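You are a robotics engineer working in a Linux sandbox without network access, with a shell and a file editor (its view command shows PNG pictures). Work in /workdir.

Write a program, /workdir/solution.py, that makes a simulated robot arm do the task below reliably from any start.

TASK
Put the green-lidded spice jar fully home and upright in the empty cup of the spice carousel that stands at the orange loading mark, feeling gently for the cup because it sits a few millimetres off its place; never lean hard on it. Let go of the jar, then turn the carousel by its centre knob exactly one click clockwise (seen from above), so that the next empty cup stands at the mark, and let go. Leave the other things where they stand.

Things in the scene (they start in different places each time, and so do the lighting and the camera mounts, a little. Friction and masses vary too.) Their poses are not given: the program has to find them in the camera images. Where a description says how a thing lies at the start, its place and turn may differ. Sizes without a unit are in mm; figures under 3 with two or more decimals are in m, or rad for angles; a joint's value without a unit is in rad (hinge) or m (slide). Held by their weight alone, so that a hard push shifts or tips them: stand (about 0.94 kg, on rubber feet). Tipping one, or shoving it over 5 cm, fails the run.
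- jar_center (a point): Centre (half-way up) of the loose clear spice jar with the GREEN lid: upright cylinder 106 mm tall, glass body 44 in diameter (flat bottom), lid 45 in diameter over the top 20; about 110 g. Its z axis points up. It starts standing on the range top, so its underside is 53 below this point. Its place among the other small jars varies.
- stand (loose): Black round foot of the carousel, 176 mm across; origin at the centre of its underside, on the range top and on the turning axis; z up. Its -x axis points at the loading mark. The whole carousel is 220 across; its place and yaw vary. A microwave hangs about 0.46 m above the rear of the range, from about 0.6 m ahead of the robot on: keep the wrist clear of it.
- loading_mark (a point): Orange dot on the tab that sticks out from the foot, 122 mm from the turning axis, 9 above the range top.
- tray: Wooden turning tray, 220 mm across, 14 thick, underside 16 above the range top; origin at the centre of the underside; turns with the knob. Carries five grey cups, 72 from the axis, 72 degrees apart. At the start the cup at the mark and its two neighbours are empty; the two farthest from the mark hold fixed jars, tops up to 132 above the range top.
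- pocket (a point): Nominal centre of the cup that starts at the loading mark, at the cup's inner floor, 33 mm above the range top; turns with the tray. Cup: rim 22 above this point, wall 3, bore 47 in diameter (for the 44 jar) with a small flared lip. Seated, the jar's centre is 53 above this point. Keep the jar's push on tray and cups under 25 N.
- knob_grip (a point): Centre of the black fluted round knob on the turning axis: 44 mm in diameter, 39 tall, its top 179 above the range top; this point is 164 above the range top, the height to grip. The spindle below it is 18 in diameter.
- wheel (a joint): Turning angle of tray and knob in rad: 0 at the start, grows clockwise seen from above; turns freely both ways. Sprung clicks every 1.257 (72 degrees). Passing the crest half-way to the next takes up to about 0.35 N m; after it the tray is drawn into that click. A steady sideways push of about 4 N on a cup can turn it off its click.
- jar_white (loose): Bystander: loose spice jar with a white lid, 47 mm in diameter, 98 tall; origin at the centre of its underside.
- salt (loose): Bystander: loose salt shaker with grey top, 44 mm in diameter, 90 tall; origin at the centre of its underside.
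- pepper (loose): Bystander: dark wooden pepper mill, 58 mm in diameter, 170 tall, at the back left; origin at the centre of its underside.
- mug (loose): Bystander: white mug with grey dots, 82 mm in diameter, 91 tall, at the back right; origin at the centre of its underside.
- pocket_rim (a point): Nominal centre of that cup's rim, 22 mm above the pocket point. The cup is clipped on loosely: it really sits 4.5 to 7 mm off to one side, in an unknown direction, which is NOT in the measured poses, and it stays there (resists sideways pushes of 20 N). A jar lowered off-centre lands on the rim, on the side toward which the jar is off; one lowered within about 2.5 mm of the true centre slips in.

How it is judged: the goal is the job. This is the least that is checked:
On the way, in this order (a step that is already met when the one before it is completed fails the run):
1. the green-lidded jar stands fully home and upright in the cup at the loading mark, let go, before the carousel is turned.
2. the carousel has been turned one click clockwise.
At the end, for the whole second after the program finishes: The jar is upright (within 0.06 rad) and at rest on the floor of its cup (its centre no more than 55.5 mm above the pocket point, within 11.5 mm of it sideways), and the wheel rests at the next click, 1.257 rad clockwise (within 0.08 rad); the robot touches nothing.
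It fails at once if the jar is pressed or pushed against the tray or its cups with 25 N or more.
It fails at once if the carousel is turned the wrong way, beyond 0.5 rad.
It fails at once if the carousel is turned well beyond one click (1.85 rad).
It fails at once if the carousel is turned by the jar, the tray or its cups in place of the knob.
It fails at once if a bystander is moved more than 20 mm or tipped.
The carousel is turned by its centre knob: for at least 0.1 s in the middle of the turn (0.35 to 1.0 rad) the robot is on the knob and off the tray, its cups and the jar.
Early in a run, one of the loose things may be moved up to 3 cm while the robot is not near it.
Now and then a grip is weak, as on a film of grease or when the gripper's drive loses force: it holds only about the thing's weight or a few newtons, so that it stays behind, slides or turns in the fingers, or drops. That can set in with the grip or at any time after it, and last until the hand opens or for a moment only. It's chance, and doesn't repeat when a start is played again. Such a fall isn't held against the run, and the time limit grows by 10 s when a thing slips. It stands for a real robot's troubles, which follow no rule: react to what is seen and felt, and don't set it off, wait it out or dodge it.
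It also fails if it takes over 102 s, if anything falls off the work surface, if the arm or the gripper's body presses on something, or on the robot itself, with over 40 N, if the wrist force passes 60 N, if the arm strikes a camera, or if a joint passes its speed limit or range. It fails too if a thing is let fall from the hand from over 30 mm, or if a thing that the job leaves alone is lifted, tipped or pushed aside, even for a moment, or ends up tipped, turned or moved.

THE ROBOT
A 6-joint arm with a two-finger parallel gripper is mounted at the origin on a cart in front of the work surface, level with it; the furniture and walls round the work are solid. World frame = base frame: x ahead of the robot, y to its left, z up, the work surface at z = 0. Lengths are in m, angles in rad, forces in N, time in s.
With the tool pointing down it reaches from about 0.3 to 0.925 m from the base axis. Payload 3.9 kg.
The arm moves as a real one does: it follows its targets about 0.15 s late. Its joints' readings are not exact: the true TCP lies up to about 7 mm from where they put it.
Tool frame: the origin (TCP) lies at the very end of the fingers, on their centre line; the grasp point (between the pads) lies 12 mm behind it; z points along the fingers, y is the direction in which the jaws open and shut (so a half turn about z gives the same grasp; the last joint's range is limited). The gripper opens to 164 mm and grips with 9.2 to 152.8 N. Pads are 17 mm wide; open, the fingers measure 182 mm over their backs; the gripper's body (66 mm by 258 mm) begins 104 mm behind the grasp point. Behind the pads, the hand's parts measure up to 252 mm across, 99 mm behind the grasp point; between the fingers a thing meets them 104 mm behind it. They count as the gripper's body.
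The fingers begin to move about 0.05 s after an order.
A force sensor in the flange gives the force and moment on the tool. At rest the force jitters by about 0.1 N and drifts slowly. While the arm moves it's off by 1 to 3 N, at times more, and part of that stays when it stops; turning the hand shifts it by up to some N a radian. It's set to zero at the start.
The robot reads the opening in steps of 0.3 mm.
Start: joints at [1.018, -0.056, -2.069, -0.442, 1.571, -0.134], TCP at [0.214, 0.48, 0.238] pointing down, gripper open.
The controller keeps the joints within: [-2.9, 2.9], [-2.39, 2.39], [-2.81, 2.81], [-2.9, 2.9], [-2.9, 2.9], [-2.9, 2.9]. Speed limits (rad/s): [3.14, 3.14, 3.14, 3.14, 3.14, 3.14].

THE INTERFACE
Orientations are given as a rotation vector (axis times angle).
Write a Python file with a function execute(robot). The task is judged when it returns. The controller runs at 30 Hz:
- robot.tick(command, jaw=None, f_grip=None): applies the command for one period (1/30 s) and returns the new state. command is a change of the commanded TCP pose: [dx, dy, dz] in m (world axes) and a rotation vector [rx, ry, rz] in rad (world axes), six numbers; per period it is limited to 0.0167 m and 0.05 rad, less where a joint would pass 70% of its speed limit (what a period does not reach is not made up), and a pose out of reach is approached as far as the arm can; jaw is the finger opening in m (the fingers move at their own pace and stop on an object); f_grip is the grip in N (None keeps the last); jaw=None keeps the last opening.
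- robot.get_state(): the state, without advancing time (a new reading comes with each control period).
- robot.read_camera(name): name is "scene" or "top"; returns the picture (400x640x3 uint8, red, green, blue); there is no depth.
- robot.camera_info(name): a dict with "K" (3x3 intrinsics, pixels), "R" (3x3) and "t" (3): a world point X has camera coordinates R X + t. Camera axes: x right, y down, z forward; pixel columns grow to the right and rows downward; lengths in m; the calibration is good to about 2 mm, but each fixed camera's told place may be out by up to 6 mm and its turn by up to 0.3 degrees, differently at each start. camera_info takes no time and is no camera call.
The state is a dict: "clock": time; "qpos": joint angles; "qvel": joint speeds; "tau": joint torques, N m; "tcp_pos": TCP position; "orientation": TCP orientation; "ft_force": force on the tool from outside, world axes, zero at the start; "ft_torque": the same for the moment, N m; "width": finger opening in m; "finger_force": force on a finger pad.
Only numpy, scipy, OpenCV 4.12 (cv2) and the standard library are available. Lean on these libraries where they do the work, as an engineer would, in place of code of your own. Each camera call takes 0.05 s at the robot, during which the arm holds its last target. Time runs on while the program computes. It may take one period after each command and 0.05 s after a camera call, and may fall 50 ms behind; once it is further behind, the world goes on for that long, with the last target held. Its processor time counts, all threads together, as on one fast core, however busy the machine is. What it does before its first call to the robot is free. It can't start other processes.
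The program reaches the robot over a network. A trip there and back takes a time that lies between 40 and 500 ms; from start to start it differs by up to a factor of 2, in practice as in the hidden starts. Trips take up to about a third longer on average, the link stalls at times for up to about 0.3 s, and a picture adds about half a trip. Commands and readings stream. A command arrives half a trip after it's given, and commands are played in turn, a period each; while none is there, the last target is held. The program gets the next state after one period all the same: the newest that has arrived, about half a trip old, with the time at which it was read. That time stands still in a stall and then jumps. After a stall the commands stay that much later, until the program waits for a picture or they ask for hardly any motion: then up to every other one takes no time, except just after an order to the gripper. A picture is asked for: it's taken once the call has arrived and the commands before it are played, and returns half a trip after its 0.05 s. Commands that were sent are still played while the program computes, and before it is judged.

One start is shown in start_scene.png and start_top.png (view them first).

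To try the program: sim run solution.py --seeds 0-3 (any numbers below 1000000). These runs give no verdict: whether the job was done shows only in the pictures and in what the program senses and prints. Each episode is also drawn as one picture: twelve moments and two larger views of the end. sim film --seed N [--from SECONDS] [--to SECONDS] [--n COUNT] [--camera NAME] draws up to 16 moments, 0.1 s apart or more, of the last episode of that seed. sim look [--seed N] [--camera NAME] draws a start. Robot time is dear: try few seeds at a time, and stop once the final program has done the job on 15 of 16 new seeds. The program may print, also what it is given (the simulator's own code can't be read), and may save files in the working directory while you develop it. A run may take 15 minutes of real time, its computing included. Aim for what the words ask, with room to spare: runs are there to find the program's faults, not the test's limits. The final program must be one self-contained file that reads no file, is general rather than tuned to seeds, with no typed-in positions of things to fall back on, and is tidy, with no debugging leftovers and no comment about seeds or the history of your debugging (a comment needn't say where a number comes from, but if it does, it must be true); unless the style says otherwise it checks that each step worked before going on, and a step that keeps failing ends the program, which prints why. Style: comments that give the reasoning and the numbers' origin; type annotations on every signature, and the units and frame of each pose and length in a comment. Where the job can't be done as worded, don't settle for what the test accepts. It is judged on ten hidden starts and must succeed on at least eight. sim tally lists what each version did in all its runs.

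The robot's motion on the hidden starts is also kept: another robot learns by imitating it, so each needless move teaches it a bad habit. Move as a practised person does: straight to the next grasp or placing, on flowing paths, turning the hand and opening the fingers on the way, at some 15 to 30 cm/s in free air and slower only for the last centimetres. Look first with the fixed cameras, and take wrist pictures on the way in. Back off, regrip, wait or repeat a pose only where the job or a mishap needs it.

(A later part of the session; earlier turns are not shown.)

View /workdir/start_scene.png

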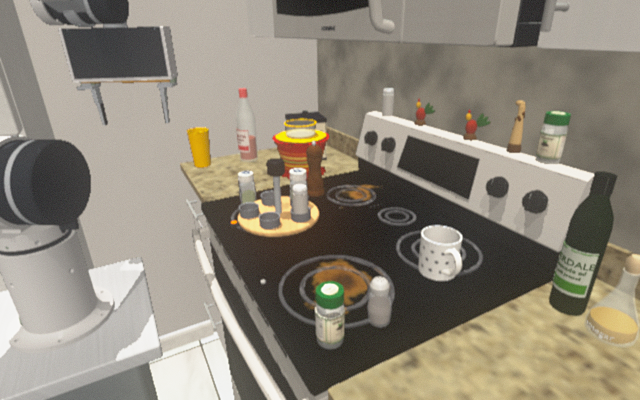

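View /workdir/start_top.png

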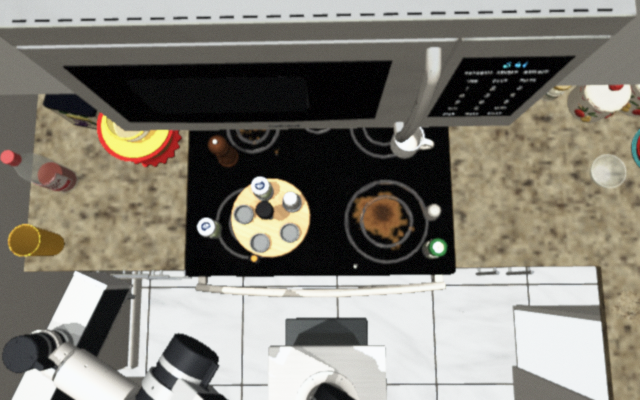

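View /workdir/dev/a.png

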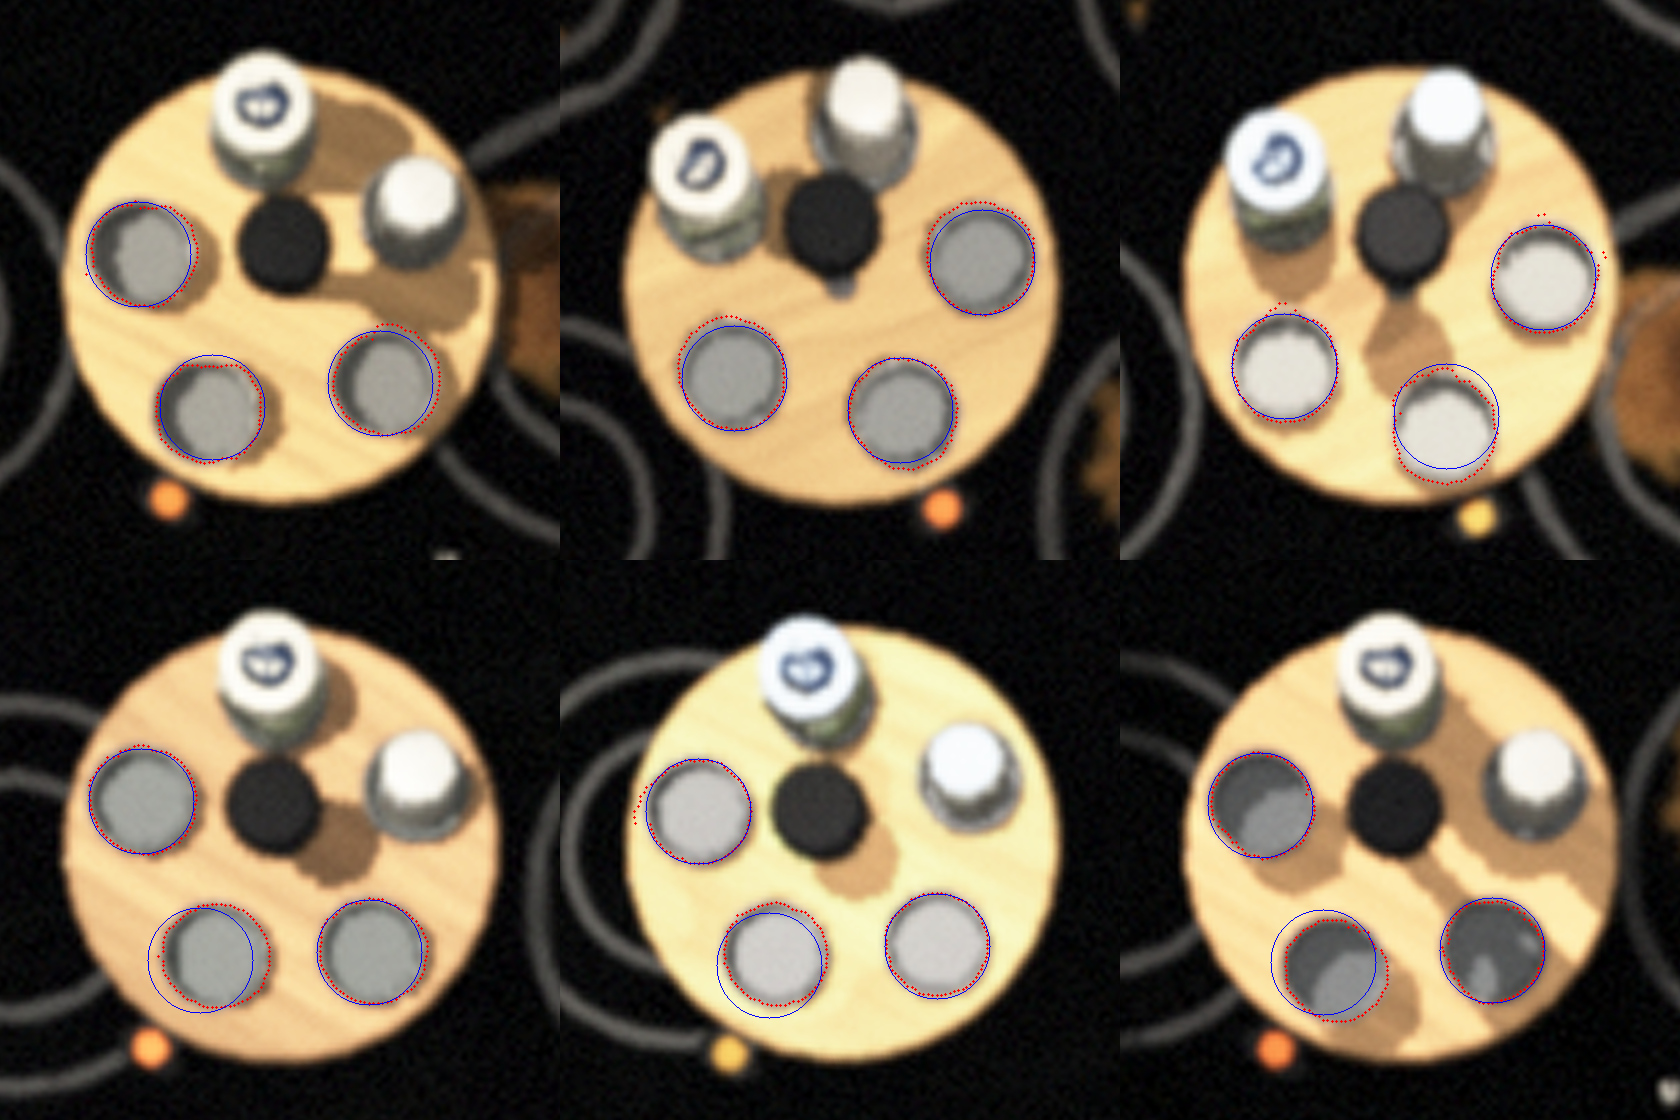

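```bash
cd /workdir/dev; (cat vis.py; cat <<'E'
import pickle
from scipy.spatial.transform import Rotation as Rot
def down(yaw): return Rot.from_euler('z',yaw)*Rot.from_euler('x',np.pi)
def execute(robot):
    s=robot.get_state(); P=[s['tcp_pos'].copy(),Rot.from_rotvec(s['orientation'])]; log=[];pics=[];S=[s]
    def tick(p,R,tag,**k):
        S[0]=robot.tick([*(p-P[0]),*(R*P[1].inv()).as_rotvec()],**k);P[0]=p.copy();P[1]=R
        log.append((tag,p.copy(),R.as_rotvec(),S[0]));return S[0]
    def move(p,R,T,tag,**k):
        p0,R0=P; p=np.array(p,float); w=(R*R0.inv()).as_rotvec(); n=int(T*30)
        for i in range(1,n+1):
            u=i/n;u=u**3*(10-15*u+6*u*u); tick(p0+(p-p0)*u,Rot.from_rotvec(w*u)*R0,tag,**k)
    def hold(n,tag,**k):
        for i in range(n): tick(P[0],P[1],tag,**k)
    def snap(tag):
        pics.append((tag,{n:(robot.read_camera(n),robot.camera_info(n)) for n in('scene','top')},robot.get_state()))
    snap('start'); v=View(*pics[0][1]['top'])
    (ax,r,q),sc=find_tray(v); a,ms=find_mark(v,ax)
    e=[circle(v,ax+0.072*unit(a+k*2*np.pi/5),0.0275,0.045,warm,1,0.011)[0]-(ax+0.072*unit(a+k*2*np.pi/5)) for k in (0,-1,1)]
    cup=ax+0.072*unit(a)+e[0]-(e[1]+e[2])/2
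    j,js=find_lid(v); j=circle(v,j,0.0135,0.106,lambda c:c[...,2]+c[...,0],-1,0.005)[0]
    print(ax,cup,j)
    R=down(0)
    move([*j,0.17],R,2.2,'go',jaw=0.08);hold(8,'h');snap('above')
    move([*j,0.082],R,1,'down');hold(8,'h');snap('around')
    hold(30,'close',jaw=0.03,f_grip=30);snap('closed')
    move([*j,0.17],R,1,'lift');hold(15,'h');snap('lifted')
    move([*cup,0.17],R,1.5,'carry');move([*cup,0.147],R,0.6,'carry');hold(15,'h');snap('overcup')
    for off in ([0.009,0],[0,0.009],[-0.009,0],[0,0]):
        move([*(cup+off),0.145],R,0.5,'side');hold(20,'tare')
        f0=np.mean([l[3]['ft_force'] for l in log[-10:]],0)
        while S[0]['ft_force'][2]-f0[2]<3 and P[0][2]>0.110: tick(P[0]-[0,0,0.0002],R,'probe')
        hold(25,'press');print(off,P[0],S[0]['tcp_pos'],S[0]['ft_force']-f0)
        if off==[0,0]: break
        move([*(cup+off),0.145],R,0.4,'up')
    snap('end')
    pickle.dump((log,pics,ax,cup,j),open('/workdir/dev/ex.pkl','wb'))
E
) > ex1.py; cd ..; time sim run dev/ex1.py --seeds 0; cd dev; cp ex.pkl ex0.pkl; python3 -c "import matplotlib" ; python3 - <<'E'
from u import *
log,pics,ax,cup,j=pickle.load(open('ex.pkl','rb'))
save('a',grid([p[1][n][0] for p in pics[1:] for n in ('scene','top')],4))
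np.set_printoptions(precision=2,suppress=True,linewidth=200)
for i,(t,p,R,s) in enumerate(log):
    if i%3==0: print(i,t,'%.2f'%s['clock'],p*1e3,(s['tcp_pos']-p)*1e3,s['ft_force'],s['ft_torque']*10,'%.1f %.1f'%(s['width']*1e3,s['finger_force']))
E
```

View /workdir/dev/a.png

```text
seed 0: ran (32.92 s, 0.06 s of it while the program computed)
  peaks (forces smoothed over 0.04 s; joint_speed as a share of its limit): {'wrist_N': 23.9, 'joint_speed': 0.18}
  printed:
    [0.51763573 0.07155298] [0.45878976 0.1046947 ] [0.51981221 0.278861  ]
    [0.009, 0] [0.46778976 0.1046947  0.1354    ] [0.46911422 0.10491015 0.13682429] [-2.45260427 -0.0199549  11.73011936]
    [0, 0.009] [0.45878976 0.1136947  0.135     ] [0.4604229  0.11409493 0.13676937] [-2.12254159  0.07157696 13.53270317]
    [-0.009, 0] [0.44978976 0.1046947  0.1118    ] [0.45283075 0.10511023 0.11481491] [-3.07422653 -3.19494096 25.26922685]
    [0, 0] [0.45878976 0.1046947  0.1334    ] [0.46147635 0.10504188 0.136243  ] [-3.23401085  1.4366731  21.8772214 ]
seed 0 drawn, picture: /workdir/pics/film_18_0.png
1 run
0 go 0.46 [213.45 479.5  238.35] [0.   0.02 0.05] [ 0.07 -0.35  0.14] [ 0.03 -0.02  0.  ] 164.0 0.0
3 go 0.57 [214.06 479.1  238.21] [-0.62  0.43  0.2 ] [-0.08 -0.55 -0.13] [-0.07  0.07 -0.01] 164.0 0.0
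6 go 0.67 [216.54 477.47 237.66] [-3.09  2.05  0.75] [-0.19 -0.01  0.1 ] [-0.06 -0.1  -0.08] 154.8 0.0
9 go 0.72 [221.82 474.01 236.48] [-8.34  5.49  1.91] [-0.24  0.    0.04] [0.06 0.2  0.03] 147.9 0.0
12 go 0.85 [230.48 468.34 234.55] [-15.14  10.6    4.21] [-0.06 -0.07  0.75] [ 0.35  0.16 -0.06] 128.3 0.0
15 go 0.96 [242.76 460.3  231.81] [-23.48  16.24   6.22] [-1.56  0.4  -0.03] [0.52 0.8  0.02] 112.2 0.0
18 go 1.07 [258.61 449.93 228.27] [-32.01  21.57   7.77] [-1.15  1.77  0.22] [0.55 0.94 0.08] 96.1 0.0
21 go 1.17 [277.74 437.39 224.01] [-40.73  27.2    9.54] [-0.52  0.81 -0.47] [0.66 0.97 0.09] 83.1 0.0
24 go 1.27 [299.68 423.03 219.11] [-48.69  32.42  11.35] [-0.72  0.98 -0.2 ] [0.67 0.78 0.06] 80.3 0.0
27 go 1.37 [323.77 407.25 213.74] [-55.37  37.01  13.47] [-0.16  3.04 -0.92] [ 0.6   0.48 -0.03] 80.1 0.0
30 go 1.46 [349.26 390.55 208.05] [-62.28  41.65  15.15] [ 1.14 -0.44 -1.04] [ 0.2   0.11 -0.04] 80.1 0.0
33 go 1.57 [375.33 373.49 202.23] [-63.73  42.71  15.51] [ 0.39 -0.09 -0.12] [ 0.2  -0.06 -0.04] 80.1 0.0
36 go 1.67 [401.1  356.6  196.48] [-64.89  43.54  15.79] [ 2.97 -1.26  0.04] [-0.03 -0.36 -0.15] 80.1 0.0
39 go 1.76 [425.75 340.46 190.98] [-66.2   44.31  15.94] [ 2.92 -0.35 -1.07] [-0.25 -1.12 -0.3 ] 80.1 0.0
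42 go 1.87 [448.48 325.57 185.91] [-61.84  40.3   13.74] [ 4.4  -2.04 -0.71] [-0.75 -1.16 -0.36] 80.1 0.0
45 go 1.95 [468.61 312.39 181.42] [-61.02  39.7   13.52] [ 6.46 -2.24 -1.15] [-0.82 -1.76 -0.39] 80.1 0.0
48 go 2.07 [485.6  301.27 177.63] [-50.35  32.59  11.13] [ 5.08 -4.49 -1.22] [-1.56 -1.86 -0.51] 80.1 0.0
51 go 2.15 [499.09 292.44 174.62] [-45.84  29.53  10.11] [ 4.4  -2.74 -0.92] [-1.45 -2.19 -0.49] 80.1 0.0
54 go 2.27 [508.94 285.98 172.43] [-33.78  21.44   7.34] [ 5.18 -3.97  0.66] [-1.9  -2.23 -0.55] 80.1 0.0
57 go 2.37 [515.3  281.82 171.01] [-24.79  15.46   5.34] [ 5.02 -5.25 -1.29] [-2.34 -2.41 -0.61] 80.1 0.0
60 go 2.46 [518.63 279.64 170.26] [-16.92  10.6    3.74] [ 6.11 -5.15 -0.94] [-2.23 -2.69 -0.67] 80.1 0.0
63 go 2.56 [519.73 278.91 170.02] [-9.3   5.87  2.11] [ 6.32 -5.51  0.25] [-2.12 -2.72 -0.76] 80.1 0.0
66 h 2.67 [519.81 278.86 170.  ] [-3.7   2.39  0.88] [ 5.93 -5.41 -0.6 ] [-2.02 -2.44 -0.65] 80.1 0.0
69 h 2.77 [519.81 278.86 170.  ] [-1.23  0.89  0.37] [ 6.18 -4.84 -0.93] [-2.08 -2.07 -0.67] 80.1 0.0
72 h 2.87 [519.81 278.86 170.  ] [-0.37  0.43  0.22] [ 5.1  -5.85 -0.11] [-2.03 -1.82 -0.7 ] 80.1 0.0
75 down 3.35 [519.81 278.86 169.76] [0.03 0.18 0.4 ] [ 5.82 -5.46  0.1 ] [-1.81 -1.93 -0.73] 80.1 0.0
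78 down 3.45 [519.81 278.86 166.88] [0.06 0.15 3.28] [ 5.68 -5.41 -0.32] [-1.83 -1.74 -0.65] 80.1 0.0
81 down 3.54 [519.81 278.86 159.28] [ 0.24  0.23 10.82] [ 5.47 -5.46 -0.43] [-1.7  -1.54 -0.68] 80.1 0.0
84 down 3.65 [519.81 278.86 146.98] [ 1.19  0.58 22.04] [ 5.43 -5.44  0.61] [-1.67 -1.88 -0.66] 80.1 0.0
87 down 3.75 [519.81 278.86 131.48] [ 1.05  0.53 31.64] [ 5.62 -5.24  0.27] [-1.76 -1.77 -0.69] 80.1 0.0
90 down 3.86 [519.81 278.86 115.13] [ 0.76  0.42 36.33] [ 5.68 -5.88  1.12] [-1.96 -1.73 -0.69] 80.1 0.0
93 down 3.96 [519.81 278.86 100.47] [ 0.73  0.39 36.82] [ 5.41 -5.    0.52] [-1.68 -1.79 -0.65] 80.1 0.0
96 down 4.06 [519.81 278.86  89.63] [ 0.61  0.36 31.85] [ 5.93 -5.52  1.21] [-1.59 -1.87 -0.68] 80.1 0.0
99 down 4.15 [519.81 278.86  83.69] [ 0.42  0.29 23.9 ] [ 5.87 -5.58 -0.64] [-1.52 -1.95 -0.7 ] 80.1 0.0
102 down 4.26 [519.81 278.86  82.03] [ 0.2   0.19 12.3 ] [ 6.71 -6.76 -0.41] [-2.02 -2.12 -0.86] 80.1 0.0
105 h 4.35 [519.81 278.86  82.  ] [0.06 0.14 5.09] [ 5.38 -6.43 -2.08] [-2.04 -1.63 -0.57] 80.1 0.0
108 h 4.46 [519.81 278.86  82.  ] [0.08 0.16 1.37] [ 6.15 -5.54 -0.63] [-1.84 -1.97 -0.74] 80.1 0.0
111 h 4.54 [519.81 278.86  82.  ] [0.22 0.21 0.69] [ 5.77 -5.62  0.33] [-1.79 -1.93 -0.68] 80.1 0.0
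114 close 5.04 [519.81 278.86  82.  ] [0.11 0.16 0.21] [ 5.31 -6.13  0.24] [-1.9  -1.89 -0.75] 80.1 0.0
117 close 5.13 [519.81 278.86  82.  ] [0.1  0.15 0.18] [ 5.35 -5.92  0.24] [-1.93 -1.73 -0.68] 76.7 0.0
120 close 5.24 [519.81 278.86  82.  ] [0.08 0.17 0.17] [ 4.64 -3.13  0.84] [ 2.2  -0.65 -0.75] 62.6 0.0
123 close 5.34 [519.81 278.86  82.  ] [0.12 0.16 0.2 ] [ 5.44 -5.59  0.05] [-1.16 -1.53 -0.67] 47.9 0.1
126 close 5.44 [519.81 278.86  82.  ] [0.15 0.06 0.18] [ 5.22 -5.32  0.79] [-1.21 -1.84 -0.63] 44.6 30.0
129 close 5.53 [519.81 278.86  82.  ] [0.15 0.06 0.19] [ 5.52 -5.55  0.19] [-1.05 -1.68 -0.64] 44.6 30.0
132 close 5.63 [519.81 278.86  82.  ] [0.16 0.07 0.19] [ 5.43 -5.49  0.68] [-1.04 -1.75 -0.75] 44.6 30.0
135 close 5.73 [519.81 278.86  82.  ] [0.16 0.07 0.2 ] [ 5.58 -5.5   0.98] [-1.13 -1.66 -0.66] 44.6 30.0
138 close 5.84 [519.81 278.86  82.  ] [0.15 0.06 0.19] [ 5.84 -5.63  0.63] [-1.2  -1.67 -0.74] 44.6 30.0
141 close 5.93 [519.81 278.86  82.  ] [0.14 0.06 0.18] [ 5.56 -5.09  0.33] [-1.1  -1.65 -0.69] 44.6 30.0
144 lift 6.45 [519.81 278.86  82.75] [ 0.15  0.06 -0.57] [ 5.43 -5.39  0.51] [-1.06 -1.62 -0.65] 44.6 30.0
147 lift 6.55 [519.81 278.86  87.1 ] [ 0.15  0.07 -4.91] [ 5.61 -5.5   0.55] [-1.01 -1.71 -0.72] 44.6 30.0
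150 lift 6.64 [519.81 278.86  96.35] [ -0.13  -0.06 -14.14] [ 6.54 -5.68 -0.49] [-1.61 -3.27 -0.62] 44.6 30.0
153 lift 6.73 [519.81 278.86 109.93] [ -1.46  -0.58 -26.39] [ 5.54 -5.82 -3.45] [-2.01 -1.37 -0.7 ] 44.6 30.0
156 lift 6.85 [519.81 278.86 126.  ] [ -1.    -0.38 -33.59] [ 6.8  -5.5  -2.73] [-1.73 -1.93 -0.72] 44.6 30.0
159 lift 6.95 [519.81 278.86 142.07] [ -0.56  -0.23 -37.39] [ 5.04 -5.84 -2.12] [-2.03 -1.72 -0.65] 44.6 30.0
162 lift 7.04 [519.81 278.86 155.65] [ -0.37  -0.15 -37.35] [ 5.6  -6.08 -1.68] [-1.86 -1.8  -0.68] 44.6 30.0
165 lift 7.15 [519.81 278.86 164.9 ] [ -0.15  -0.05 -29.48] [ 6.11 -5.24 -0.47] [-2.03 -1.72 -0.69] 44.6 30.0
168 lift 7.23 [519.81 278.86 169.25] [ -0.03  -0.   -21.69] [ 6.09 -4.24 -2.  ] [-1.81 -1.98 -0.78] 44.6 30.0
171 lift 7.35 [519.81 278.86 170.  ] [ 0.06  0.02 -9.46] [ 6.45 -5.62 -0.38] [-2.01 -1.86 -0.74] 44.6 30.0
174 h 7.42 [519.81 278.86 170.  ] [ 0.06  0.04 -4.36] [ 5.29 -5.31 -1.58] [-2.02 -1.85 -0.74] 44.6 30.0
177 h 7.54 [519.81 278.86 170.  ] [-0.01 -0.01 -1.04] [ 6.56 -4.51 -1.73] [-1.83 -2.03 -0.77] 44.6 30.0
180 h 7.65 [519.81 278.86 170.  ] [-0.13 -0.05 -0.46] [ 6.45 -5.25 -2.2 ] [-1.72 -2.07 -0.76] 44.6 30.0
183 h 7.75 [519.81 278.86 170.  ] [-0.1  -0.04 -0.28] [ 6.38 -4.88 -2.64] [-1.76 -2.14 -0.78] 44.6 30.0
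186 h 7.85 [519.81 278.86 170.  ] [-0.04 -0.01 -0.15] [ 6.6  -5.03 -2.49] [-1.77 -2.19 -0.71] 44.6 30.0
189 carry 8.32 [519.65 278.4  170.  ] [0.27 0.5  0.14] [ 6.56 -5.43 -2.24] [-1.75 -2.13 -0.8 ] 44.6 30.0
192 carry 8.43 [518.64 275.51 170.  ] [1.27 3.38 0.13] [ 6.64 -5.15 -2.36] [-1.72 -2.06 -0.88] 44.6 30.0
195 carry 8.53 [516.28 268.77 170.  ] [3.77 9.98 0.48] [ 6.05 -4.61 -2.77] [-1.37 -1.84 -0.79] 44.6 30.0
198 carry 8.63 [512.38 257.64 170.  ] [ 7.11 18.87  0.86] [ 6.23 -5.34 -2.8 ] [-0.91 -2.02 -0.7 ] 44.6 30.0
201 carry 8.72 [507.01 242.31 170.  ] [10.49 29.16  0.56] [ 7.1  -4.12 -1.25] [-0.63 -2.36 -0.71] 44.6 30.0
204 carry 8.83 [500.44 223.57 170.  ] [13.36 37.58  0.41] [ 5.9 -3.9 -2.4] [-0.45 -2.23 -0.73] 44.6 30.0
207 carry 8.93 [493.1  202.63 170.  ] [16.32 45.93  0.36] [ 5.51 -4.53 -0.8 ] [-0.58 -2.28 -0.7 ] 44.6 30.0
210 carry 9.03 [485.5  180.92 170.  ] [17.45 48.9   0.37] [ 6.17 -5.9   0.27] [-1.1  -2.12 -0.73] 44.6 30.0
213 carry 9.13 [478.16 159.98 170.  ] [18.08 50.55  0.43] [ 6.33 -4.97 -0.99] [-1.13 -1.94 -0.67] 44.6 30.0
216 carry 9.23 [471.6  141.25 170.  ] [17.59 48.93  0.47] [ 5.56 -4.7  -2.52] [-1.42 -1.88 -0.7 ] 44.6 30.0
219 carry 9.33 [466.23 125.92 170.  ] [15.68 43.45  0.47] [ 6.79 -5.48 -2.56] [-2.04 -1.88 -0.81] 44.6 30.0
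222 carry 9.43 [462.32 114.78 170.  ] [12.78 35.17  0.51] [ 5.32 -5.08 -0.83] [-2.38 -1.36 -0.59] 44.6 30.0
225 carry 9.53 [459.96 108.04 170.  ] [ 9.55 25.32  0.73] [ 6.36 -6.2  -2.09] [-2.77 -1.54 -0.79] 44.6 30.0
228 carry 9.62 [458.95 105.16 170.  ] [ 6.42 16.67  0.66] [ 6.87 -6.27 -1.17] [-3.17 -1.15 -0.72] 44.6 30.0
231 carry 9.73 [458.79 104.69 170.  ] [3.43 8.61 0.48] [ 6.04 -5.93 -2.03] [-2.44 -1.71 -0.77] 44.6 30.0
234 carry 9.82 [458.79 104.69 169.18] [1.57 3.77 1.15] [ 6.34 -5.97 -1.59] [-2.53 -1.63 -0.8 ] 44.6 30.0
237 carry 9.93 [458.79 104.69 165.17] [0.52 1.06 5.04] [ 5.22 -5.63 -1.13] [-2.21 -1.66 -0.7 ] 44.6 30.0
240 carry 10.03 [458.79 104.69 158.5 ] [-0.06  0.39 11.13] [ 4.94 -5.37 -2.24] [-2.12 -1.09 -0.72] 44.6 30.0
243 carry 10.12 [458.79 104.69 151.83] [ 0.15  0.3  16.03] [ 6.75 -5.16 -0.66] [-1.6  -1.96 -0.72] 44.6 30.0
246 carry 10.23 [458.79 104.69 147.82] [ 0.15  0.23 13.83] [ 5.06 -5.27 -1.09] [-1.88 -1.88 -0.7 ] 44.6 30.0
249 carry 10.32 [458.79 104.69 147.  ] [-0.02  0.2   8.52] [ 6.08 -5.44 -1.21] [-1.68 -1.86 -0.64] 44.6 30.0
252 h 10.43 [458.79 104.69 147.  ] [-0.17  0.14  3.25] [ 6.24 -5.27 -1.9 ] [-1.59 -1.87 -0.73] 44.6 30.0
255 h 10.53 [458.79 104.69 147.  ] [-0.14  0.14  0.85] [ 5.52 -5.3  -1.9 ] [-1.62 -1.74 -0.65] 44.6 30.0
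258 h 10.62 [458.79 104.69 147.  ] [0.05 0.15 0.35] [ 5.64 -5.32 -1.13] [-1.55 -1.76 -0.63] 44.6 30.0
261 h 10.73 [458.79 104.69 147.  ] [0.13 0.15 0.28] [ 5.67 -5.43 -1.55] [-1.6  -1.81 -0.7 ] 44.6 30.0
264 h 10.81 [458.79 104.69 147.  ] [0.14 0.14 0.27] [ 5.68 -5.39 -0.96] [-1.69 -1.85 -0.68] 44.6 30.0
267 side 11.32 [459.31 104.69 146.88] [-0.44  0.14  0.28] [ 5.44 -5.5  -1.49] [-1.69 -1.74 -0.76] 44.6 30.0
270 side 11.43 [461.65 104.69 146.37] [-2.77  0.15  0.78] [ 5.7  -4.97 -1.2 ] [-1.75 -1.85 -0.7 ] 44.6 30.0
273 side 11.53 [464.93 104.69 145.63] [-6.05  0.12  1.02] [ 5.35 -5.49 -0.5 ] [-1.56 -1.75 -0.72] 44.6 30.0
276 side 11.63 [467.27 104.69 145.12] [-7.2   0.08  0.63] [ 4.72 -5.81 -0.61] [-1.71 -1.18 -0.59] 44.6 30.0
279 side 11.73 [467.79 104.69 145.  ] [-4.52  0.09  0.48] [ 6.62 -6.16 -1.43] [-1.8  -1.96 -0.72] 44.6 30.0
282 tare 11.82 [467.79 104.69 145.  ] [-2.    0.09  0.16] [ 5.83 -5.64 -1.55] [-1.79 -2.26 -0.66] 44.6 30.0
285 tare 11.93 [467.79 104.69 145.  ] [-0.57  0.1  -0.01] [ 6.71 -5.64 -1.9 ] [-1.75 -2.25 -0.76] 44.6 30.0
288 tare 12.03 [467.79 104.69 145.  ] [-0.17  0.12  0.02] [ 6.05 -5.96 -2.25] [-1.85 -1.93 -0.8 ] 44.6 30.0
291 tare 12.13 [467.79 104.69 145.  ] [-0.04  0.12  0.08] [ 5.78 -5.67 -2.31] [-1.76 -1.84 -0.74] 44.6 30.0
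294 tare 12.23 [467.79 104.69 145.  ] [0.02 0.13 0.13] [ 5.98 -5.39 -2.11] [-1.9  -1.9  -0.79] 44.6 30.0
297 tare 12.32 [467.79 104.69 145.  ] [0.05 0.13 0.16] [ 5.71 -5.37 -2.15] [-1.83 -1.86 -0.77] 44.6 30.0
300 probe 12.43 [467.79 104.69 144.8 ] [0.07 0.14 0.36] [ 5.96 -5.28 -2.48] [-1.74 -1.78 -0.76] 44.6 30.0
303 probe 12.53 [467.79 104.69 144.2 ] [0.06 0.12 0.96] [ 5.79 -5.5  -2.25] [-1.86 -1.84 -0.74] 44.6 30.0
306 probe 12.62 [467.79 104.69 143.6 ] [0.17 0.15 1.55] [ 5.72 -5.51 -2.02] [-1.85 -1.69 -0.64] 44.6 30.0
309 probe 12.72 [467.79 104.69 143.  ] [0.55 0.17 2.04] [ 5.68 -5.24 -1.81] [-1.73 -1.69 -0.67] 44.6 30.0
312 probe 12.82 [467.79 104.69 142.4 ] [0.98 0.2  2.49] [ 6.09 -5.25 -1.97] [-1.55 -2.16 -0.62] 44.6 30.0
315 probe 12.93 [467.79 104.69 141.8 ] [0.73 0.19 2.18] [ 5.72 -5.62 -1.67] [-1.89 -1.82 -0.72] 44.6 30.0
318 probe 13.03 [467.79 104.69 141.2 ] [0.48 0.17 2.01] [ 6.1  -6.31 -1.59] [-1.81 -1.88 -0.66] 44.6 30.0
321 probe 13.12 [467.79 104.69 140.6 ] [0.31 0.15 1.92] [ 6.04 -5.48 -1.27] [-1.81 -1.99 -0.73] 44.6 30.0
324 probe 13.23 [467.79 104.69 140.  ] [0.21 0.14 1.74] [ 6.05 -5.62 -1.47] [-1.81 -1.9  -0.72] 44.6 30.0
327 probe 13.33 [467.79 104.69 139.4 ] [0.15 0.15 1.68] [ 5.24 -5.93 -1.51] [-1.97 -1.65 -0.7 ] 44.6 30.0
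330 probe 13.43 [467.79 104.69 138.8 ] [0.11 0.14 1.7 ] [ 5.17 -5.44 -1.13] [-1.74 -1.55 -0.66] 44.6 30.0
333 probe 13.53 [467.79 104.69 138.2 ] [0.1  0.14 1.63] [ 5.13 -4.98 -1.51] [-1.7  -1.6  -0.67] 44.6 30.0
336 probe 13.62 [467.79 104.69 137.6 ] [0.09 0.14 1.69] [ 5.22 -5.93 -1.56] [-1.81 -1.71 -0.74] 44.6 30.0
339 probe 13.72 [467.79 104.69 137.  ] [0.08 0.13 1.68] [ 5.13 -5.91 -1.53] [-1.85 -1.73 -0.75] 44.6 30.0
342 probe 13.81 [467.79 104.69 136.4 ] [0.07 0.12 1.77] [ 5.35 -5.73 -1.28] [-1.77 -1.88 -0.7 ] 44.6 30.0
345 probe 13.93 [467.79 104.69 135.8 ] [0.08 0.14 1.62] [ 5.25 -5.32 -0.72] [-1.82 -1.64 -0.73] 44.6 30.0
348 press 14.03 [467.79 104.69 135.4 ] [0.39 0.15 1.79] [ 4.83 -5.57  2.35] [-2.95 -0.35 -0.81] 44.6 30.0
351 press 14.12 [467.79 104.69 135.4 ] [0.77 0.18 1.56] [ 4.24 -5.28  6.41] [-2.85  1.19 -0.89] 44.6 30.0
354 press 14.23 [467.79 104.69 135.4 ] [1.18 0.21 1.46] [ 3.81 -5.54  9.26] [-2.51  2.39 -0.88] 44.6 30.0
357 press 14.32 [467.79 104.69 135.4 ] [1.27 0.22 1.42] [ 3.92 -5.31  9.34] [-2.55  2.77 -0.91] 44.6 30.0
360 press 14.43 [467.79 104.69 135.4 ] [1.31 0.23 1.42] [ 3.79 -5.86  9.14] [-2.3   2.97 -0.86] 44.6 30.0
363 press 14.51 [467.79 104.69 135.4 ] [1.31 0.21 1.43] [ 3.69 -5.17  9.78] [-2.46  3.03 -0.95] 44.6 30.0
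366 press 14.62 [467.79 104.69 135.4 ] [1.33 0.23 1.43] [ 3.68 -5.69  9.37] [-2.39  3.01 -0.91] 44.6 30.0
369 press 14.72 [467.79 104.69 135.4 ] [1.31 0.22 1.42] [ 3.59 -5.52  9.57] [-2.35  3.04 -0.91] 44.6 30.0
372 press 14.83 [467.79 104.69 135.4 ] [1.32 0.22 1.42] [ 3.4  -5.58  9.54] [-2.41  3.03 -0.99] 44.6 30.0
375 up 14.93 [467.79 104.69 136.39] [1.33 0.23 0.44] [ 3.71 -5.52  9.5 ] [-2.42  3.05 -0.91] 44.6 30.0
378 up 15.03 [467.79 104.69 140.2 ] [ 1.31  0.23 -3.38] [ 3.57 -5.6   9.69] [-2.35  3.02 -0.78] 44.6 30.0
381 up 15.13 [467.79 104.69 144.01] [ 0.99  0.2  -7.16] [ 3.67 -5.13  9.03] [-1.57  1.46 -0.9 ] 44.6 30.0
384 up 15.23 [467.79 104.69 145.  ] [-0.73  0.1  -7.26] [ 5.72 -5.67 -2.59] [-1.59 -1.09 -0.76] 44.6 30.0
387 side 15.33 [467.27 105.22 145.  ] [-0.48 -0.45 -4.06] [ 5.35 -5.27 -2.35] [-1.81 -1.81 -0.75] 44.6 30.0
390 side 15.43 [464.93 107.55 145.  ] [ 2.46 -2.73 -1.47] [ 6.21 -5.73 -1.62] [-1.92 -2.   -0.76] 44.6 30.0
393 side 15.53 [461.65 110.84 145.  ] [ 5.63 -5.96 -0.47] [ 5.24 -6.45 -2.93] [-2.44 -1.57 -0.57] 44.6 30.0
396 side 15.61 [459.31 113.17 145.  ] [ 7.74 -7.3   0.44] [ 6.9  -6.33 -1.7 ] [-2.34 -2.69 -0.78] 44.6 30.0
399 side 15.72 [458.79 113.69 145.  ] [ 5.34 -4.68  0.68] [ 7.2  -5.51 -1.55] [-1.84 -2.05 -0.79] 44.6 30.0
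< truncated lines 145-160 >
...58.79 113.69 139.4 ] [0.05 0.15 1.83] [ 5.65 -5.81 -1.9 ] [-1.95 -1.84 -0.76] 44.6 30.0
450 probe 17.43 [458.79 113.69 138.8 ] [0.05 0.14 1.76] [ 5.77 -6.35 -1.86] [-1.97 -1.86 -0.69] 44.6 30.0
453 probe 17.53 [458.79 113.69 138.2 ] [0.05 0.16 1.76] [ 5.6  -6.47 -2.59] [-2.18 -1.74 -0.67] 44.6 30.0
456 probe 17.63 [458.79 113.69 137.6 ] [0.06 0.16 1.77] [ 5.38 -5.97 -2.63] [-2.12 -1.58 -0.67] 44.6 30.0
459 probe 17.73 [458.79 113.69 137.  ] [0.06 0.16 1.77] [ 5.1  -5.71 -2.36] [-2.   -1.61 -0.67] 44.6 30.0
462 probe 17.82 [458.79 113.69 136.4 ] [0.07 0.17 1.83] [ 5.47 -5.63 -1.72] [-1.68 -1.49 -0.58] 44.6 30.0
465 probe 17.93 [458.79 113.69 135.8 ] [0.07 0.15 1.78] [ 5.57 -5.3  -1.43] [-1.7  -1.81 -0.61] 44.6 30.0
468 probe 18.02 [458.79 113.69 135.2 ] [0.23 0.18 2.03] [ 4.9  -5.44  1.02] [-1.8  -0.72 -0.74] 44.6 30.0
471 press 18.12 [458.79 113.69 135.  ] [0.68 0.23 2.03] [ 4.74 -5.03  5.6 ] [-0.81  1.4  -0.78] 44.6 30.0
474 press 18.23 [458.79 113.69 135.  ] [1.14 0.27 1.85] [ 3.65 -5.52  9.28] [ 0.85  3.37 -0.75] 44.6 30.0
477 press 18.33 [458.79 113.69 135.  ] [1.48 0.37 1.78] [ 4.   -5.39 10.95] [ 1.43  3.99 -0.71] 44.6 30.0
480 press 18.38 [458.79 113.69 135.  ] [1.55 0.38 1.77] [ 3.53 -4.87 11.4 ] [ 1.6   4.04 -0.77] 44.6 30.0
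483 press 18.53 [458.79 113.69 135.  ] [1.62 0.4  1.76] [ 3.69 -5.27 11.73] [ 1.35  4.32 -0.85] 44.6 30.0
486 press 18.63 [458.79 113.69 135.  ] [1.61 0.4  1.75] [ 3.75 -5.48 11.22] [ 1.27  4.5  -0.78] 44.6 30.0
489 press 18.73 [458.79 113.69 135.  ] [1.61 0.39 1.74] [ 3.75 -4.92 11.84] [ 1.27  4.36 -0.85] 44.6 30.0
492 press 18.83 [458.79 113.69 135.  ] [1.61 0.4  1.75] [ 3.45 -5.17 11.79] [ 1.28  4.38 -0.76] 44.6 30.0
495 up 18.93 [458.79 113.69 135.05] [1.62 0.39 1.71] [ 3.6  -5.35 11.46] [ 1.26  4.4  -0.85] 44.6 30.0
498 up 19.02 [458.79 113.69 137.1 ] [ 1.63  0.4  -0.34] [ 3.69 -5.44 11.39] [ 1.3   4.41 -0.8 ] 44.6 30.0
501 up 19.12 [458.79 113.69 141.53] [ 1.62  0.41 -4.78] [ 3.76 -5.52 11.73] [ 1.29  4.34 -0.86] 44.6 30.0
504 up 19.23 [458.79 113.69 144.65] [ 0.77  0.31 -7.68] [ 5.22 -4.39  7.07] [ 2.29 -0.12 -0.77] 44.6 30.0
507 side 19.33 [458.77 113.67 145.  ] [-1.2   0.14 -6.4 ] [ 4.34 -6.17 -3.86] [-2.01 -0.91 -0.62] 44.6 30.0
510 side 19.43 [457.69 112.6  145.  ] [ 0.39  1.25 -2.72] [ 5.73 -5.17 -1.53] [-1.83 -2.03 -0.77] 44.6 30.0
513 side 19.53 [454.85 109.76 145.  ] [ 3.55  4.12 -0.88] [ 6.31 -5.23 -1.72] [-1.62 -2.27 -0.78] 44.6 30.0
516 side 19.61 [451.68 106.58 145.  ] [ 6.55  7.1  -0.16] [ 6.4  -4.07 -2.86] [-1.03 -1.69 -0.7 ] 44.6 30.0
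519 side 19.73 [449.96 104.87 145.  ] [6.74 6.61 0.76] [ 5.97 -4.89 -1.19] [-1.3  -2.29 -0.75] 44.6 30.0
522 tare 19.83 [449.79 104.69 145.  ] [3.45 3.56 0.46] [ 5.44 -5.61 -2.45] [-1.88 -1.58 -0.73] 44.6 30.0
525 tare 19.92 [449.79 104.69 145.  ] [1.58 1.62 0.38] [ 5.92 -5.95 -1.47] [-2.2  -1.59 -0.77] 44.6 30.0
528 tare 20.03 [449.79 104.69 145.  ] [0.48 0.49 0.32] [ 6.01 -5.18 -1.54] [-1.68 -1.79 -0.68] 44.6 30.0
531 tare 20.12 [449.79 104.69 145.  ] [0.25 0.22 0.25] [ 5.87 -4.75 -1.35] [-1.53 -1.82 -0.73] 44.6 30.0
534 tare 20.23 [449.79 104.69 145.  ] [0.16 0.14 0.21] [ 6.19 -4.86 -1.66] [-1.47 -1.9  -0.71] 44.6 30.0
537 tare 20.32 [449.79 104.69 145.  ] [0.13 0.12 0.19] [ 6.28 -4.67 -1.53] [-1.5  -1.88 -0.75] 44.6 30.0
540 tare 20.43 [449.79 104.69 145.  ] [0.09 0.12 0.15] [ 6.38 -5.05 -1.56] [-1.55 -1.95 -0.79] 44.6 30.0
543 probe 20.53 [449.79 104.69 144.6 ] [0.07 0.12 0.54] [ 6.55 -4.73 -1.63] [-1.59 -1.97 -0.78] 44.6 30.0
546 probe 20.63 [449.79 104.69 144.  ] [0.08 0.11 1.15] [ 6.43 -5.06 -1.7 ] [-1.6  -2.08 -0.72] 44.6 30.0
549 probe 20.73 [449.79 104.69 143.4 ] [-0.17  0.1   1.53] [ 6.08 -4.51 -1.58] [-1.49 -1.97 -0.61] 44.6 30.0
552 probe 20.83 [449.79 104.69 142.8 ] [-0.09  0.09  1.89] [ 6.03 -5.19 -0.54] [-1.53 -1.99 -0.73] 44.6 30.0
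555 probe 20.93 [449.79 104.69 142.2 ] [-0.    0.11  1.9 ] [ 5.67 -5.28 -1.99] [-1.6  -1.7  -0.69] 44.6 30.0
558 probe 21.02 [449.79 104.69 141.6 ] [0.01 0.1  1.9 ] [ 5.57 -4.89 -1.13] [-1.58 -1.82 -0.72] 44.6 30.0
561 probe 21.12 [449.79 104.69 141.  ] [0.02 0.12 1.77] [ 5.73 -5.24 -1.25] [-1.61 -1.86 -0.6 ] 44.6 30.0
564 probe 21.23 [449.79 104.69 140.4 ] [0.05 0.11 1.73] [ 6.28 -5.53 -0.96] [-1.56 -1.88 -0.66] 44.6 30.0
567 probe 21.33 [449.79 104.69 139.8 ] [0.04 0.11 1.64] [ 5.97 -5.02 -0.93] [-1.53 -1.72 -0.65] 44.6 30.0
570 probe 21.43 [449.79 104.69 139.2 ] [0.05 0.11 1.62] [ 5.71 -4.94 -1.16] [-1.49 -1.79 -0.69] 44.6 30.0
573 probe 21.52 [449.79 104.69 138.6 ] [0.05 0.1  1.72] [ 5.6  -5.   -1.08] [-1.47 -1.76 -0.7 ] 44.6 30.0
576 probe 21.63 [449.79 104.69 138.  ] [0.06 0.11 1.62] [ 5.98 -5.24 -2.  ] [-1.63 -1.92 -0.68] 44.6 30.0
579 probe 21.73 [449.79 104.69 137.4 ] [0.06 0.12 1.67] [ 5.98 -5.13 -1.4 ] [-1.62 -1.81 -0.68] 44.6 30.0
582 probe 21.82 [449.79 104.69 136.8 ] [0.06 0.11 1.67] [ 6.47 -4.97 -1.49] [-1.59 -1.95 -0.67] 44.6 30.0
585 probe 21.93 [449.79 104.69 136.2 ] [0.06 0.1  1.62] [ 6.   -5.14 -0.59] [-1.55 -1.91 -0.76] 44.6 30.0
588 probe 22.02 [449.79 104.69 135.6 ] [0.07 0.11 1.73] [ 5.92 -5.09 -1.4 ] [-1.51 -1.86 -0.63] 44.6 30.0
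591 probe 22.13 [449.79 104.69 135.  ] [0.07 0.11 1.63] [ 5.7  -5.32 -1.3 ] [-1.7  -1.74 -0.76] 44.6 30.0
594 probe 22.15 [449.79 104.69 134.4 ] [0.08 0.11 2.13] [ 5.45 -5.03 -1.56] [-1.59 -1.86 -0.69] 44.6 30.0
597 probe 22.15 [449.79 104.69 133.8 ] [0.08 0.11 2.73] [ 5.45 -5.03 -1.56] [-1.59 -1.86 -0.69] 44.6 30.0
600 probe 22.43 [449.79 104.69 133.2 ] [0.07 0.1  2.04] [ 6.25 -4.99 -0.99] [-1.81 -2.17 -0.63] 44.6 30.0
603 probe 22.53 [449.79 104.69 132.6 ] [0.12 0.11 2.46] [ 6.1  -5.12 -1.07] [-2.03 -2.34 -0.68] 44.6 30.0
606 probe 22.62 [449.79 104.69 132.  ] [0.17 0.12 2.68] [ 6.13 -5.89 -0.98] [-2.74 -2.94 -0.72] 44.6 30.0
609 probe 22.73 [449.79 104.69 131.4 ] [0.24 0.1  2.78] [ 6.29 -6.51 -0.88] [-4.52 -3.77 -0.69] 44.6 30.0
612 probe 22.82 [449.79 104.69 130.8 ] [0.17 0.04 2.71] [ 6.87 -5.26 -1.59] [-5.1  -4.65 -0.65] 44.6 30.0
615 probe 22.93 [449.79 104.69 130.2 ] [0.16 0.03 2.64] [ 6.57 -5.73 -1.03] [-5.61 -4.95 -0.74] 44.6 30.0
618 probe 23.03 [449.79 104.69 129.6 ] [0.13 0.02 2.62] [ 6.5  -6.91 -0.59] [-6.07 -5.16 -0.8 ] 44.6 30.0
621 probe 23.13 [449.79 104.69 129.  ] [0.14 0.02 2.62] [ 7.12 -7.09 -0.56] [-6.29 -5.49 -0.64] 44.6 30.0
624 probe 23.22 [449.79 104.69 128.4 ] [0.13 0.01 2.71] [ 6.49 -6.57 -0.76] [-6.22 -5.5  -0.75] 44.6 30.0
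627 probe 23.33 [449.79 104.69 127.8 ] [0.13 0.02 2.62] [ 6.78 -6.58 -0.76] [-6.53 -5.61 -0.69] 44.6 30.0
630 probe 23.43 [449.79 104.69 127.2 ] [0.13 0.   2.67] [ 7.06 -6.81 -0.67] [-6.66 -5.76 -0.77] 44.6 30.0
633 probe 23.53 [449.79 104.69 126.6 ] [0.12 0.01 2.61] [ 6.77 -6.42 -0.84] [-6.69 -5.96 -0.83] 44.6 30.0
636 probe 23.62 [449.79 104.69 126.  ] [0.12 0.01 2.66] [ 7.11 -7.51 -1.05] [-7.19 -5.95 -0.72] 44.6 30.0
639 probe 23.73 [449.79 104.69 125.4 ] [0.1  0.01 2.65] [ 6.64 -7.65 -0.48] [-7.24 -6.13 -0.73] 44.6 30.0
642 probe 23.81 [449.79 104.69 124.8 ] [0.1  0.01 2.73] [ 6.93 -7.34 -0.71] [-7.35 -6.17 -0.68] 44.6 30.0
645 probe 23.93 [449.79 104.69 124.2 ] [0.11 0.   2.65] [ 7.18 -7.59 -1.19] [-7.41 -6.44 -0.78] 44.6 30.0
648 probe 24.03 [449.79 104.69 123.6 ] [ 0.12 -0.    2.61] [ 7.05 -7.59 -1.44] [-7.64 -6.61 -0.82] 44.6 30.0
651 probe 24.06 [449.79 104.69 123.  ] [ 0.09 -0.    3.04] [ 7.1  -7.42 -1.72] [-7.75 -6.59 -0.78] 44.6 30.0
654 probe 24.06 [449.79 104.69 122.4 ] [ 0.09 -0.    3.64] [ 7.1  -7.42 -1.72] [-7.75 -6.59 -0.78] 44.6 30.0
657 probe 24.33 [449.79 104.69 121.8 ] [0.11 0.01 2.61] [ 7.68 -8.17 -0.51] [-8.23 -7.04 -0.85] 44.6 30.0
660 probe 24.43 [449.79 104.69 121.2 ] [ 0.09 -0.    2.72] [ 7.83 -8.21 -0.32] [-8.39 -7.14 -0.83] 44.6 30.0
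663 probe 24.53 [449.79 104.69 120.6 ] [ 0.12 -0.    2.87] [ 7.14 -7.87 -0.28] [-8.28 -6.92 -0.8 ] 44.6 30.0
666 probe 24.63 [449.79 104.69 120.  ] [0.1  0.01 2.89] [ 7.17 -7.14 -0.63] [-8.2  -7.22 -0.76] 44.6 30.0
669 probe 24.73 [449.79 104.69 119.4 ] [ 0.11 -0.    2.9 ] [ 6.31 -7.45 -0.18] [-8.34 -7.15 -0.68] 44.6 30.0
672 probe 24.82 [449.79 104.69 118.8 ] [0.11 0.   2.96] [ 6.93 -7.07 -0.79] [-8.54 -7.26 -0.68] 44.6 30.0
675 probe 24.93 [449.79 104.69 118.2 ] [ 0.11 -0.    2.9 ] [ 6.83 -6.99 -0.54] [-8.65 -7.42 -0.72] 44.6 30.0
678 probe 25.03 [449.79 104.69 117.6 ] [ 0.12 -0.01  2.91] [ 7.45 -7.47 -0.76] [-8.98 -7.59 -0.73] 44.6 30.0
681 probe 25.12 [449.79 104.69 117.  ] [ 0.1  -0.01  2.94] [ 7.33 -7.79 -0.69] [-9.06 -7.73 -0.76] 44.6 30.0
684 probe 25.23 [449.79 104.69 116.4 ] [0.1 0.  2.9] [ 7.5  -8.18 -0.73] [-9.27 -7.71 -0.72] 44.6 30.0
687 probe 25.33 [449.79 104.69 115.8 ] [ 0.12 -0.01  2.91] [ 7.02 -7.48 -0.79] [-9.21 -7.88 -0.77] 44.6 30.0
690 probe 25.43 [449.79 104.69 115.2 ] [ 0.1  -0.01  2.95] [ 7.6  -7.71 -0.89] [-9.51 -8.11 -0.75] 44.6 30.0
693 probe 25.53 [449.79 104.69 114.6 ] [ 0.12 -0.01  2.91] [ 7.24 -7.86  0.21] [-9.64 -8.1  -0.75] 44.6 30.0
696 probe 25.61 [449.79 104.69 114.  ] [0.13 0.   3.07] [ 7.89 -8.07 -0.09] [-9.78 -8.35 -0.79] 44.6 30.0
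699 probe 25.73 [449.79 104.69 113.4 ] [ 0.13 -0.02  2.92] [ 7.32 -7.91  1.02] [-9.93 -8.4  -0.78] 44.6 30.0
702 probe 25.78 [449.79 104.69 112.8 ] [ 0.12 -0.01  3.21] [ 7.74 -7.61  0.82] [-9.97 -8.37 -0.77] 44.6 30.0
705 probe 25.78 [449.79 104.69 112.2 ] [ 0.12 -0.01  3.81] [ 7.74 -7.61  0.82] [-9.97 -8.37 -0.77] 44.6 30.0
708 press 26.02 [449.79 104.69 111.8 ] [0.9  0.05 3.47] [ 7.22 -7.94  8.35] [-10.77  -7.78  -0.86] 44.6 30.0
711 press 26.13 [449.79 104.69 111.8 ] [1.4  0.09 3.3 ] [ 6.98 -8.31 11.57] [-11.1   -6.04  -1.04] 44.6 30.0
714 press 26.23 [449.79 104.69 111.8 ] [1.88 0.13 3.21] [ 5.69 -8.15 15.74] [-10.55  -2.81  -1.2 ] 44.6 30.0
717 press 26.33 [449.79 104.69 111.8 ] [2.42 0.21 3.09] [ 4.42 -8.21 20.21] [-10.01   1.16  -1.45] 44.6 30.0
720 press 26.43 [449.79 104.69 111.8 ] [2.83 0.35 3.02] [ 3.35 -8.07 22.89] [-8.89  3.17 -1.54] 44.6 30.0
723 press 26.52 [449.79 104.69 111.8 ] [2.99 0.41 3.03] [ 3.   -7.59 23.71] [-8.74  3.81 -1.54] 44.6 30.0
726 press 26.62 [449.79 104.69 111.8 ] [3.02 0.4  3.01] [ 3.24 -8.38 23.89] [-8.8   4.04 -1.5 ] 44.6 30.0
729 press 26.72 [449.79 104.69 111.8 ] [3.03 0.41 3.01] [ 3.05 -7.92 23.71] [-8.85  4.14 -1.58] 44.6 30.0
732 press 26.82 [449.79 104.69 111.8 ] [3.04 0.42 3.01] [ 3.12 -8.07 23.85] [-8.78  4.15 -1.55] 44.6 30.0
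735 up 26.92 [449.79 104.69 115.24] [ 3.04  0.4  -0.42] [ 2.9  -8.04 23.71] [-8.87  4.21 -1.54] 44.6 30.0
738 up 26.92 [449.79 104.69 128.4 ] [  3.04   0.4  -13.58] [ 2.9  -8.04 23.71] [-8.87  4.21 -1.54] 44.6 30.0
741 up 27.12 [449.79 104.69 141.56] [  2.74   0.4  -26.74] [ 3.9  -7.9  22.83] [-8.47  1.64 -1.65] 44.6 30.0
744 up 27.23 [449.79 104.69 145.  ] [  2.33   0.37 -30.14] [ 5.52 -7.33 20.75] [-8.31 -2.09 -1.49] 44.6 30.0
747 side 27.33 [450.31 104.69 145.  ] [ -0.97   0.17 -28.75] [ 8.33 -6.45 -6.12] [ -7.   -10.93  -0.82] 44.6 30.0
750 side 27.43 [452.65 104.69 145.  ] [ -4.44   0.08 -20.38] [ 8.14 -7.74 -2.88] [ -9.88 -11.99  -0.74] 44.6 30.0
753 side 27.53 [455.93 104.69 145.  ] [-7.2   0.39 -8.21] [ 6.25 -5.48  0.61] [-1.82 -1.43 -0.68] 44.6 30.0
756 side 27.62 [458.27 104.69 145.  ] [-9.6   0.71 -3.76] [ 5.12 -4.92 -1.23] [-1.82 -1.22 -0.67] 44.6 30.0
759 side 27.73 [458.79 104.69 145.  ] [-8.87  0.82 -1.55] [ 4.28 -5.54 -2.5 ] [-1.94 -0.77 -0.65] 44.6 30.0
762 tare 27.82 [458.79 104.69 145.  ] [-5.98  0.89 -0.35] [ 4.88 -5.55 -1.87] [-1.89 -1.47 -0.62] 44.6 30.0
765 tare 27.93 [458.79 104.69 145.  ] [-2.78  0.9  -0.01] [ 4.58 -5.85 -1.78] [-1.58 -1.77 -0.6 ] 44.6 30.0
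768 tare 28.03 [458.79 104.69 145.  ] [-1.    0.73  0.02] [ 5.36 -5.34 -1.04] [-1.81 -1.89 -0.68] 44.6 30.0
771 tare 28.13 [458.79 104.69 145.  ] [-0.38  0.53  0.01] [ 5.02 -5.11 -1.47] [-1.64 -1.66 -0.63] 44.6 30.0
774 tare 28.23 [458.79 104.69 145.  ] [-0.17  0.39  0.07] [ 5.02 -5.44 -1.79] [-1.8  -1.66 -0.67] 44.6 30.0
777 tare 28.32 [458.79 104.69 145.  ] [-0.07  0.28  0.1 ] [ 5.29 -5.63 -1.69] [-1.74 -1.65 -0.62] 44.6 30.0
780 probe 28.42 [458.79 104.69 144.8 ] [-0.03  0.2   0.32] [ 4.88 -5.14 -1.36] [-1.69 -1.61 -0.58] 44.6 30.0
783 probe 28.42 [458.79 104.69 144.2 ] [-0.03  0.2   0.92] [ 4.88 -5.14 -1.36] [-1.69 -1.61 -0.58] 44.6 30.0
786 probe 28.42 [458.79 104.69 143.6 ] [-0.03  0.2   1.52] [ 4.88 -5.14 -1.36] [-1.69 -1.61 -0.58] 44.6 30.0
789 probe 28.73 [458.79 104.69 143.  ] [0.02 0.13 2.14] [ 5.5  -5.17 -1.98] [-1.74 -1.69 -0.64] 44.6 30.0
792 probe 28.83 [458.79 104.69 142.4 ] [-0.01  0.13  2.64] [ 5.43 -5.31 -1.97] [-1.56 -1.64 -0.64] 44.6 30.0
795 probe 28.93 [458.79 104.69 141.8 ] [0.19 0.13 3.03] [ 5.41 -5.44 -1.74] [-1.81 -1.56 -0.72] 44.6 30.0
798 probe 29.03 [458.79 104.69 141.2 ] [0.79 0.19 3.58] [ 5.44 -5.55 -1.28] [-1.71 -1.86 -0.56] 44.6 30.0
801 probe 29.12 [458.79 104.69 140.6 ] [0.68 0.18 3.54] [ 5.8  -5.69 -1.19] [-1.8  -1.66 -0.63] 44.6 30.0
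804 probe 29.23 [458.79 104.69 140.  ] [0.39 0.15 3.22] [ 5.48 -6.06 -1.95] [-1.86 -1.74 -0.73] 44.6 30.0
807 probe 29.33 [458.79 104.69 139.4 ] [0.25 0.14 3.1 ] [ 5.61 -5.82 -1.16] [-1.89 -1.67 -0.72] 44.6 30.0
810 probe 29.43 [458.79 104.69 138.8 ] [0.17 0.15 3.09] [ 5.56 -5.59 -1.56] [-1.83 -1.86 -0.64] 44.6 30.0
813 probe 29.52 [458.79 104.69 138.2 ] [0.14 0.13 3.06] [ 5.5  -5.27 -1.99] [-1.83 -1.72 -0.68] 44.6 30.0
816 probe 29.63 [458.79 104.69 137.6 ] [0.09 0.13 2.96] [ 5.37 -5.65 -2.29] [-1.84 -1.7  -0.68] 44.6 30.0
819 probe 29.73 [458.79 104.69 137.  ] [0.07 0.13 3.  ] [ 5.9  -5.32 -1.85] [-1.81 -1.87 -0.76] 44.6 30.0
822 probe 29.82 [458.79 104.69 136.4 ] [0.07 0.13 3.  ] [ 5.78 -4.77 -1.36] [-1.64 -1.82 -0.74] 44.6 30.0
825 probe 29.93 [458.79 104.69 135.8 ] [0.07 0.12 2.95] [ 5.63 -4.96 -1.4 ] [-1.61 -1.75 -0.75] 44.6 30.0
828 probe 30.02 [458.79 104.69 135.2 ] [0.06 0.13 2.98] [ 5.67 -4.99 -1.18] [-1.67 -1.82 -0.7 ] 44.6 30.0
831 probe 30.12 [458.79 104.69 134.6 ] [0.04 0.13 2.96] [ 5.65 -5.1  -1.02] [-1.58 -1.89 -0.69] 44.6 30.0
834 probe 30.15 [458.79 104.69 134.  ] [0.06 0.13 3.44] [ 5.54 -5.56 -0.86] [-1.66 -1.79 -0.64] 44.6 30.0
837 probe 30.33 [458.79 104.69 133.4 ] [0.68 0.15 3.55] [ 4.21 -5.53  6.43] [-2.07  2.27 -0.8 ] 44.6 30.0
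840 press 30.43 [458.79 104.69 133.4 ] [1.04 0.19 3.38] [ 4.23 -4.93  9.11] [-0.2   3.77 -0.67] 44.6 30.0
843 press 30.53 [458.79 104.69 133.4 ] [1.52 0.23 3.22] [ 3.46 -4.92 13.12] [ 1.38  5.33 -0.66] 44.6 30.0
846 press 30.63 [458.79 104.69 133.4 ] [1.94 0.28 3.05] [ 2.46 -4.69 15.76] [ 2.53  6.76 -0.54] 44.6 30.0
849 press 30.73 [458.79 104.69 133.4 ] [2.35 0.31 2.92] [ 2.22 -4.02 18.54] [ 3.44  7.7  -0.59] 44.6 30.0
852 press 30.82 [458.79 104.69 133.4 ] [2.6  0.34 2.86] [ 2.25 -4.12 19.91] [ 3.6   7.95 -0.64] 44.6 30.0
855 press 30.93 [458.79 104.69 133.4 ] [2.68 0.35 2.86] [ 1.88 -4.19 20.44] [ 3.37  8.34 -0.57] 44.6 30.0
858 press 31.02 [458.79 104.69 133.4 ] [2.69 0.34 2.84] [ 2.03 -4.12 20.2 ] [ 3.4   8.31 -0.6 ] 44.6 30.0
861 press 31.13 [458.79 104.69 133.4 ] [2.67 0.35 2.83] [ 1.68 -4.26 20.23] [ 3.41  8.44 -0.63] 44.6 30.0

real	0m45.145s
user	0m0.025s
sys	0m0.010s
Traceback (most recent call last):
  File "<string>", line 1, in <module>
    import matplotlib
ModuleNotFoundError: No module named 'matplotlib'
```

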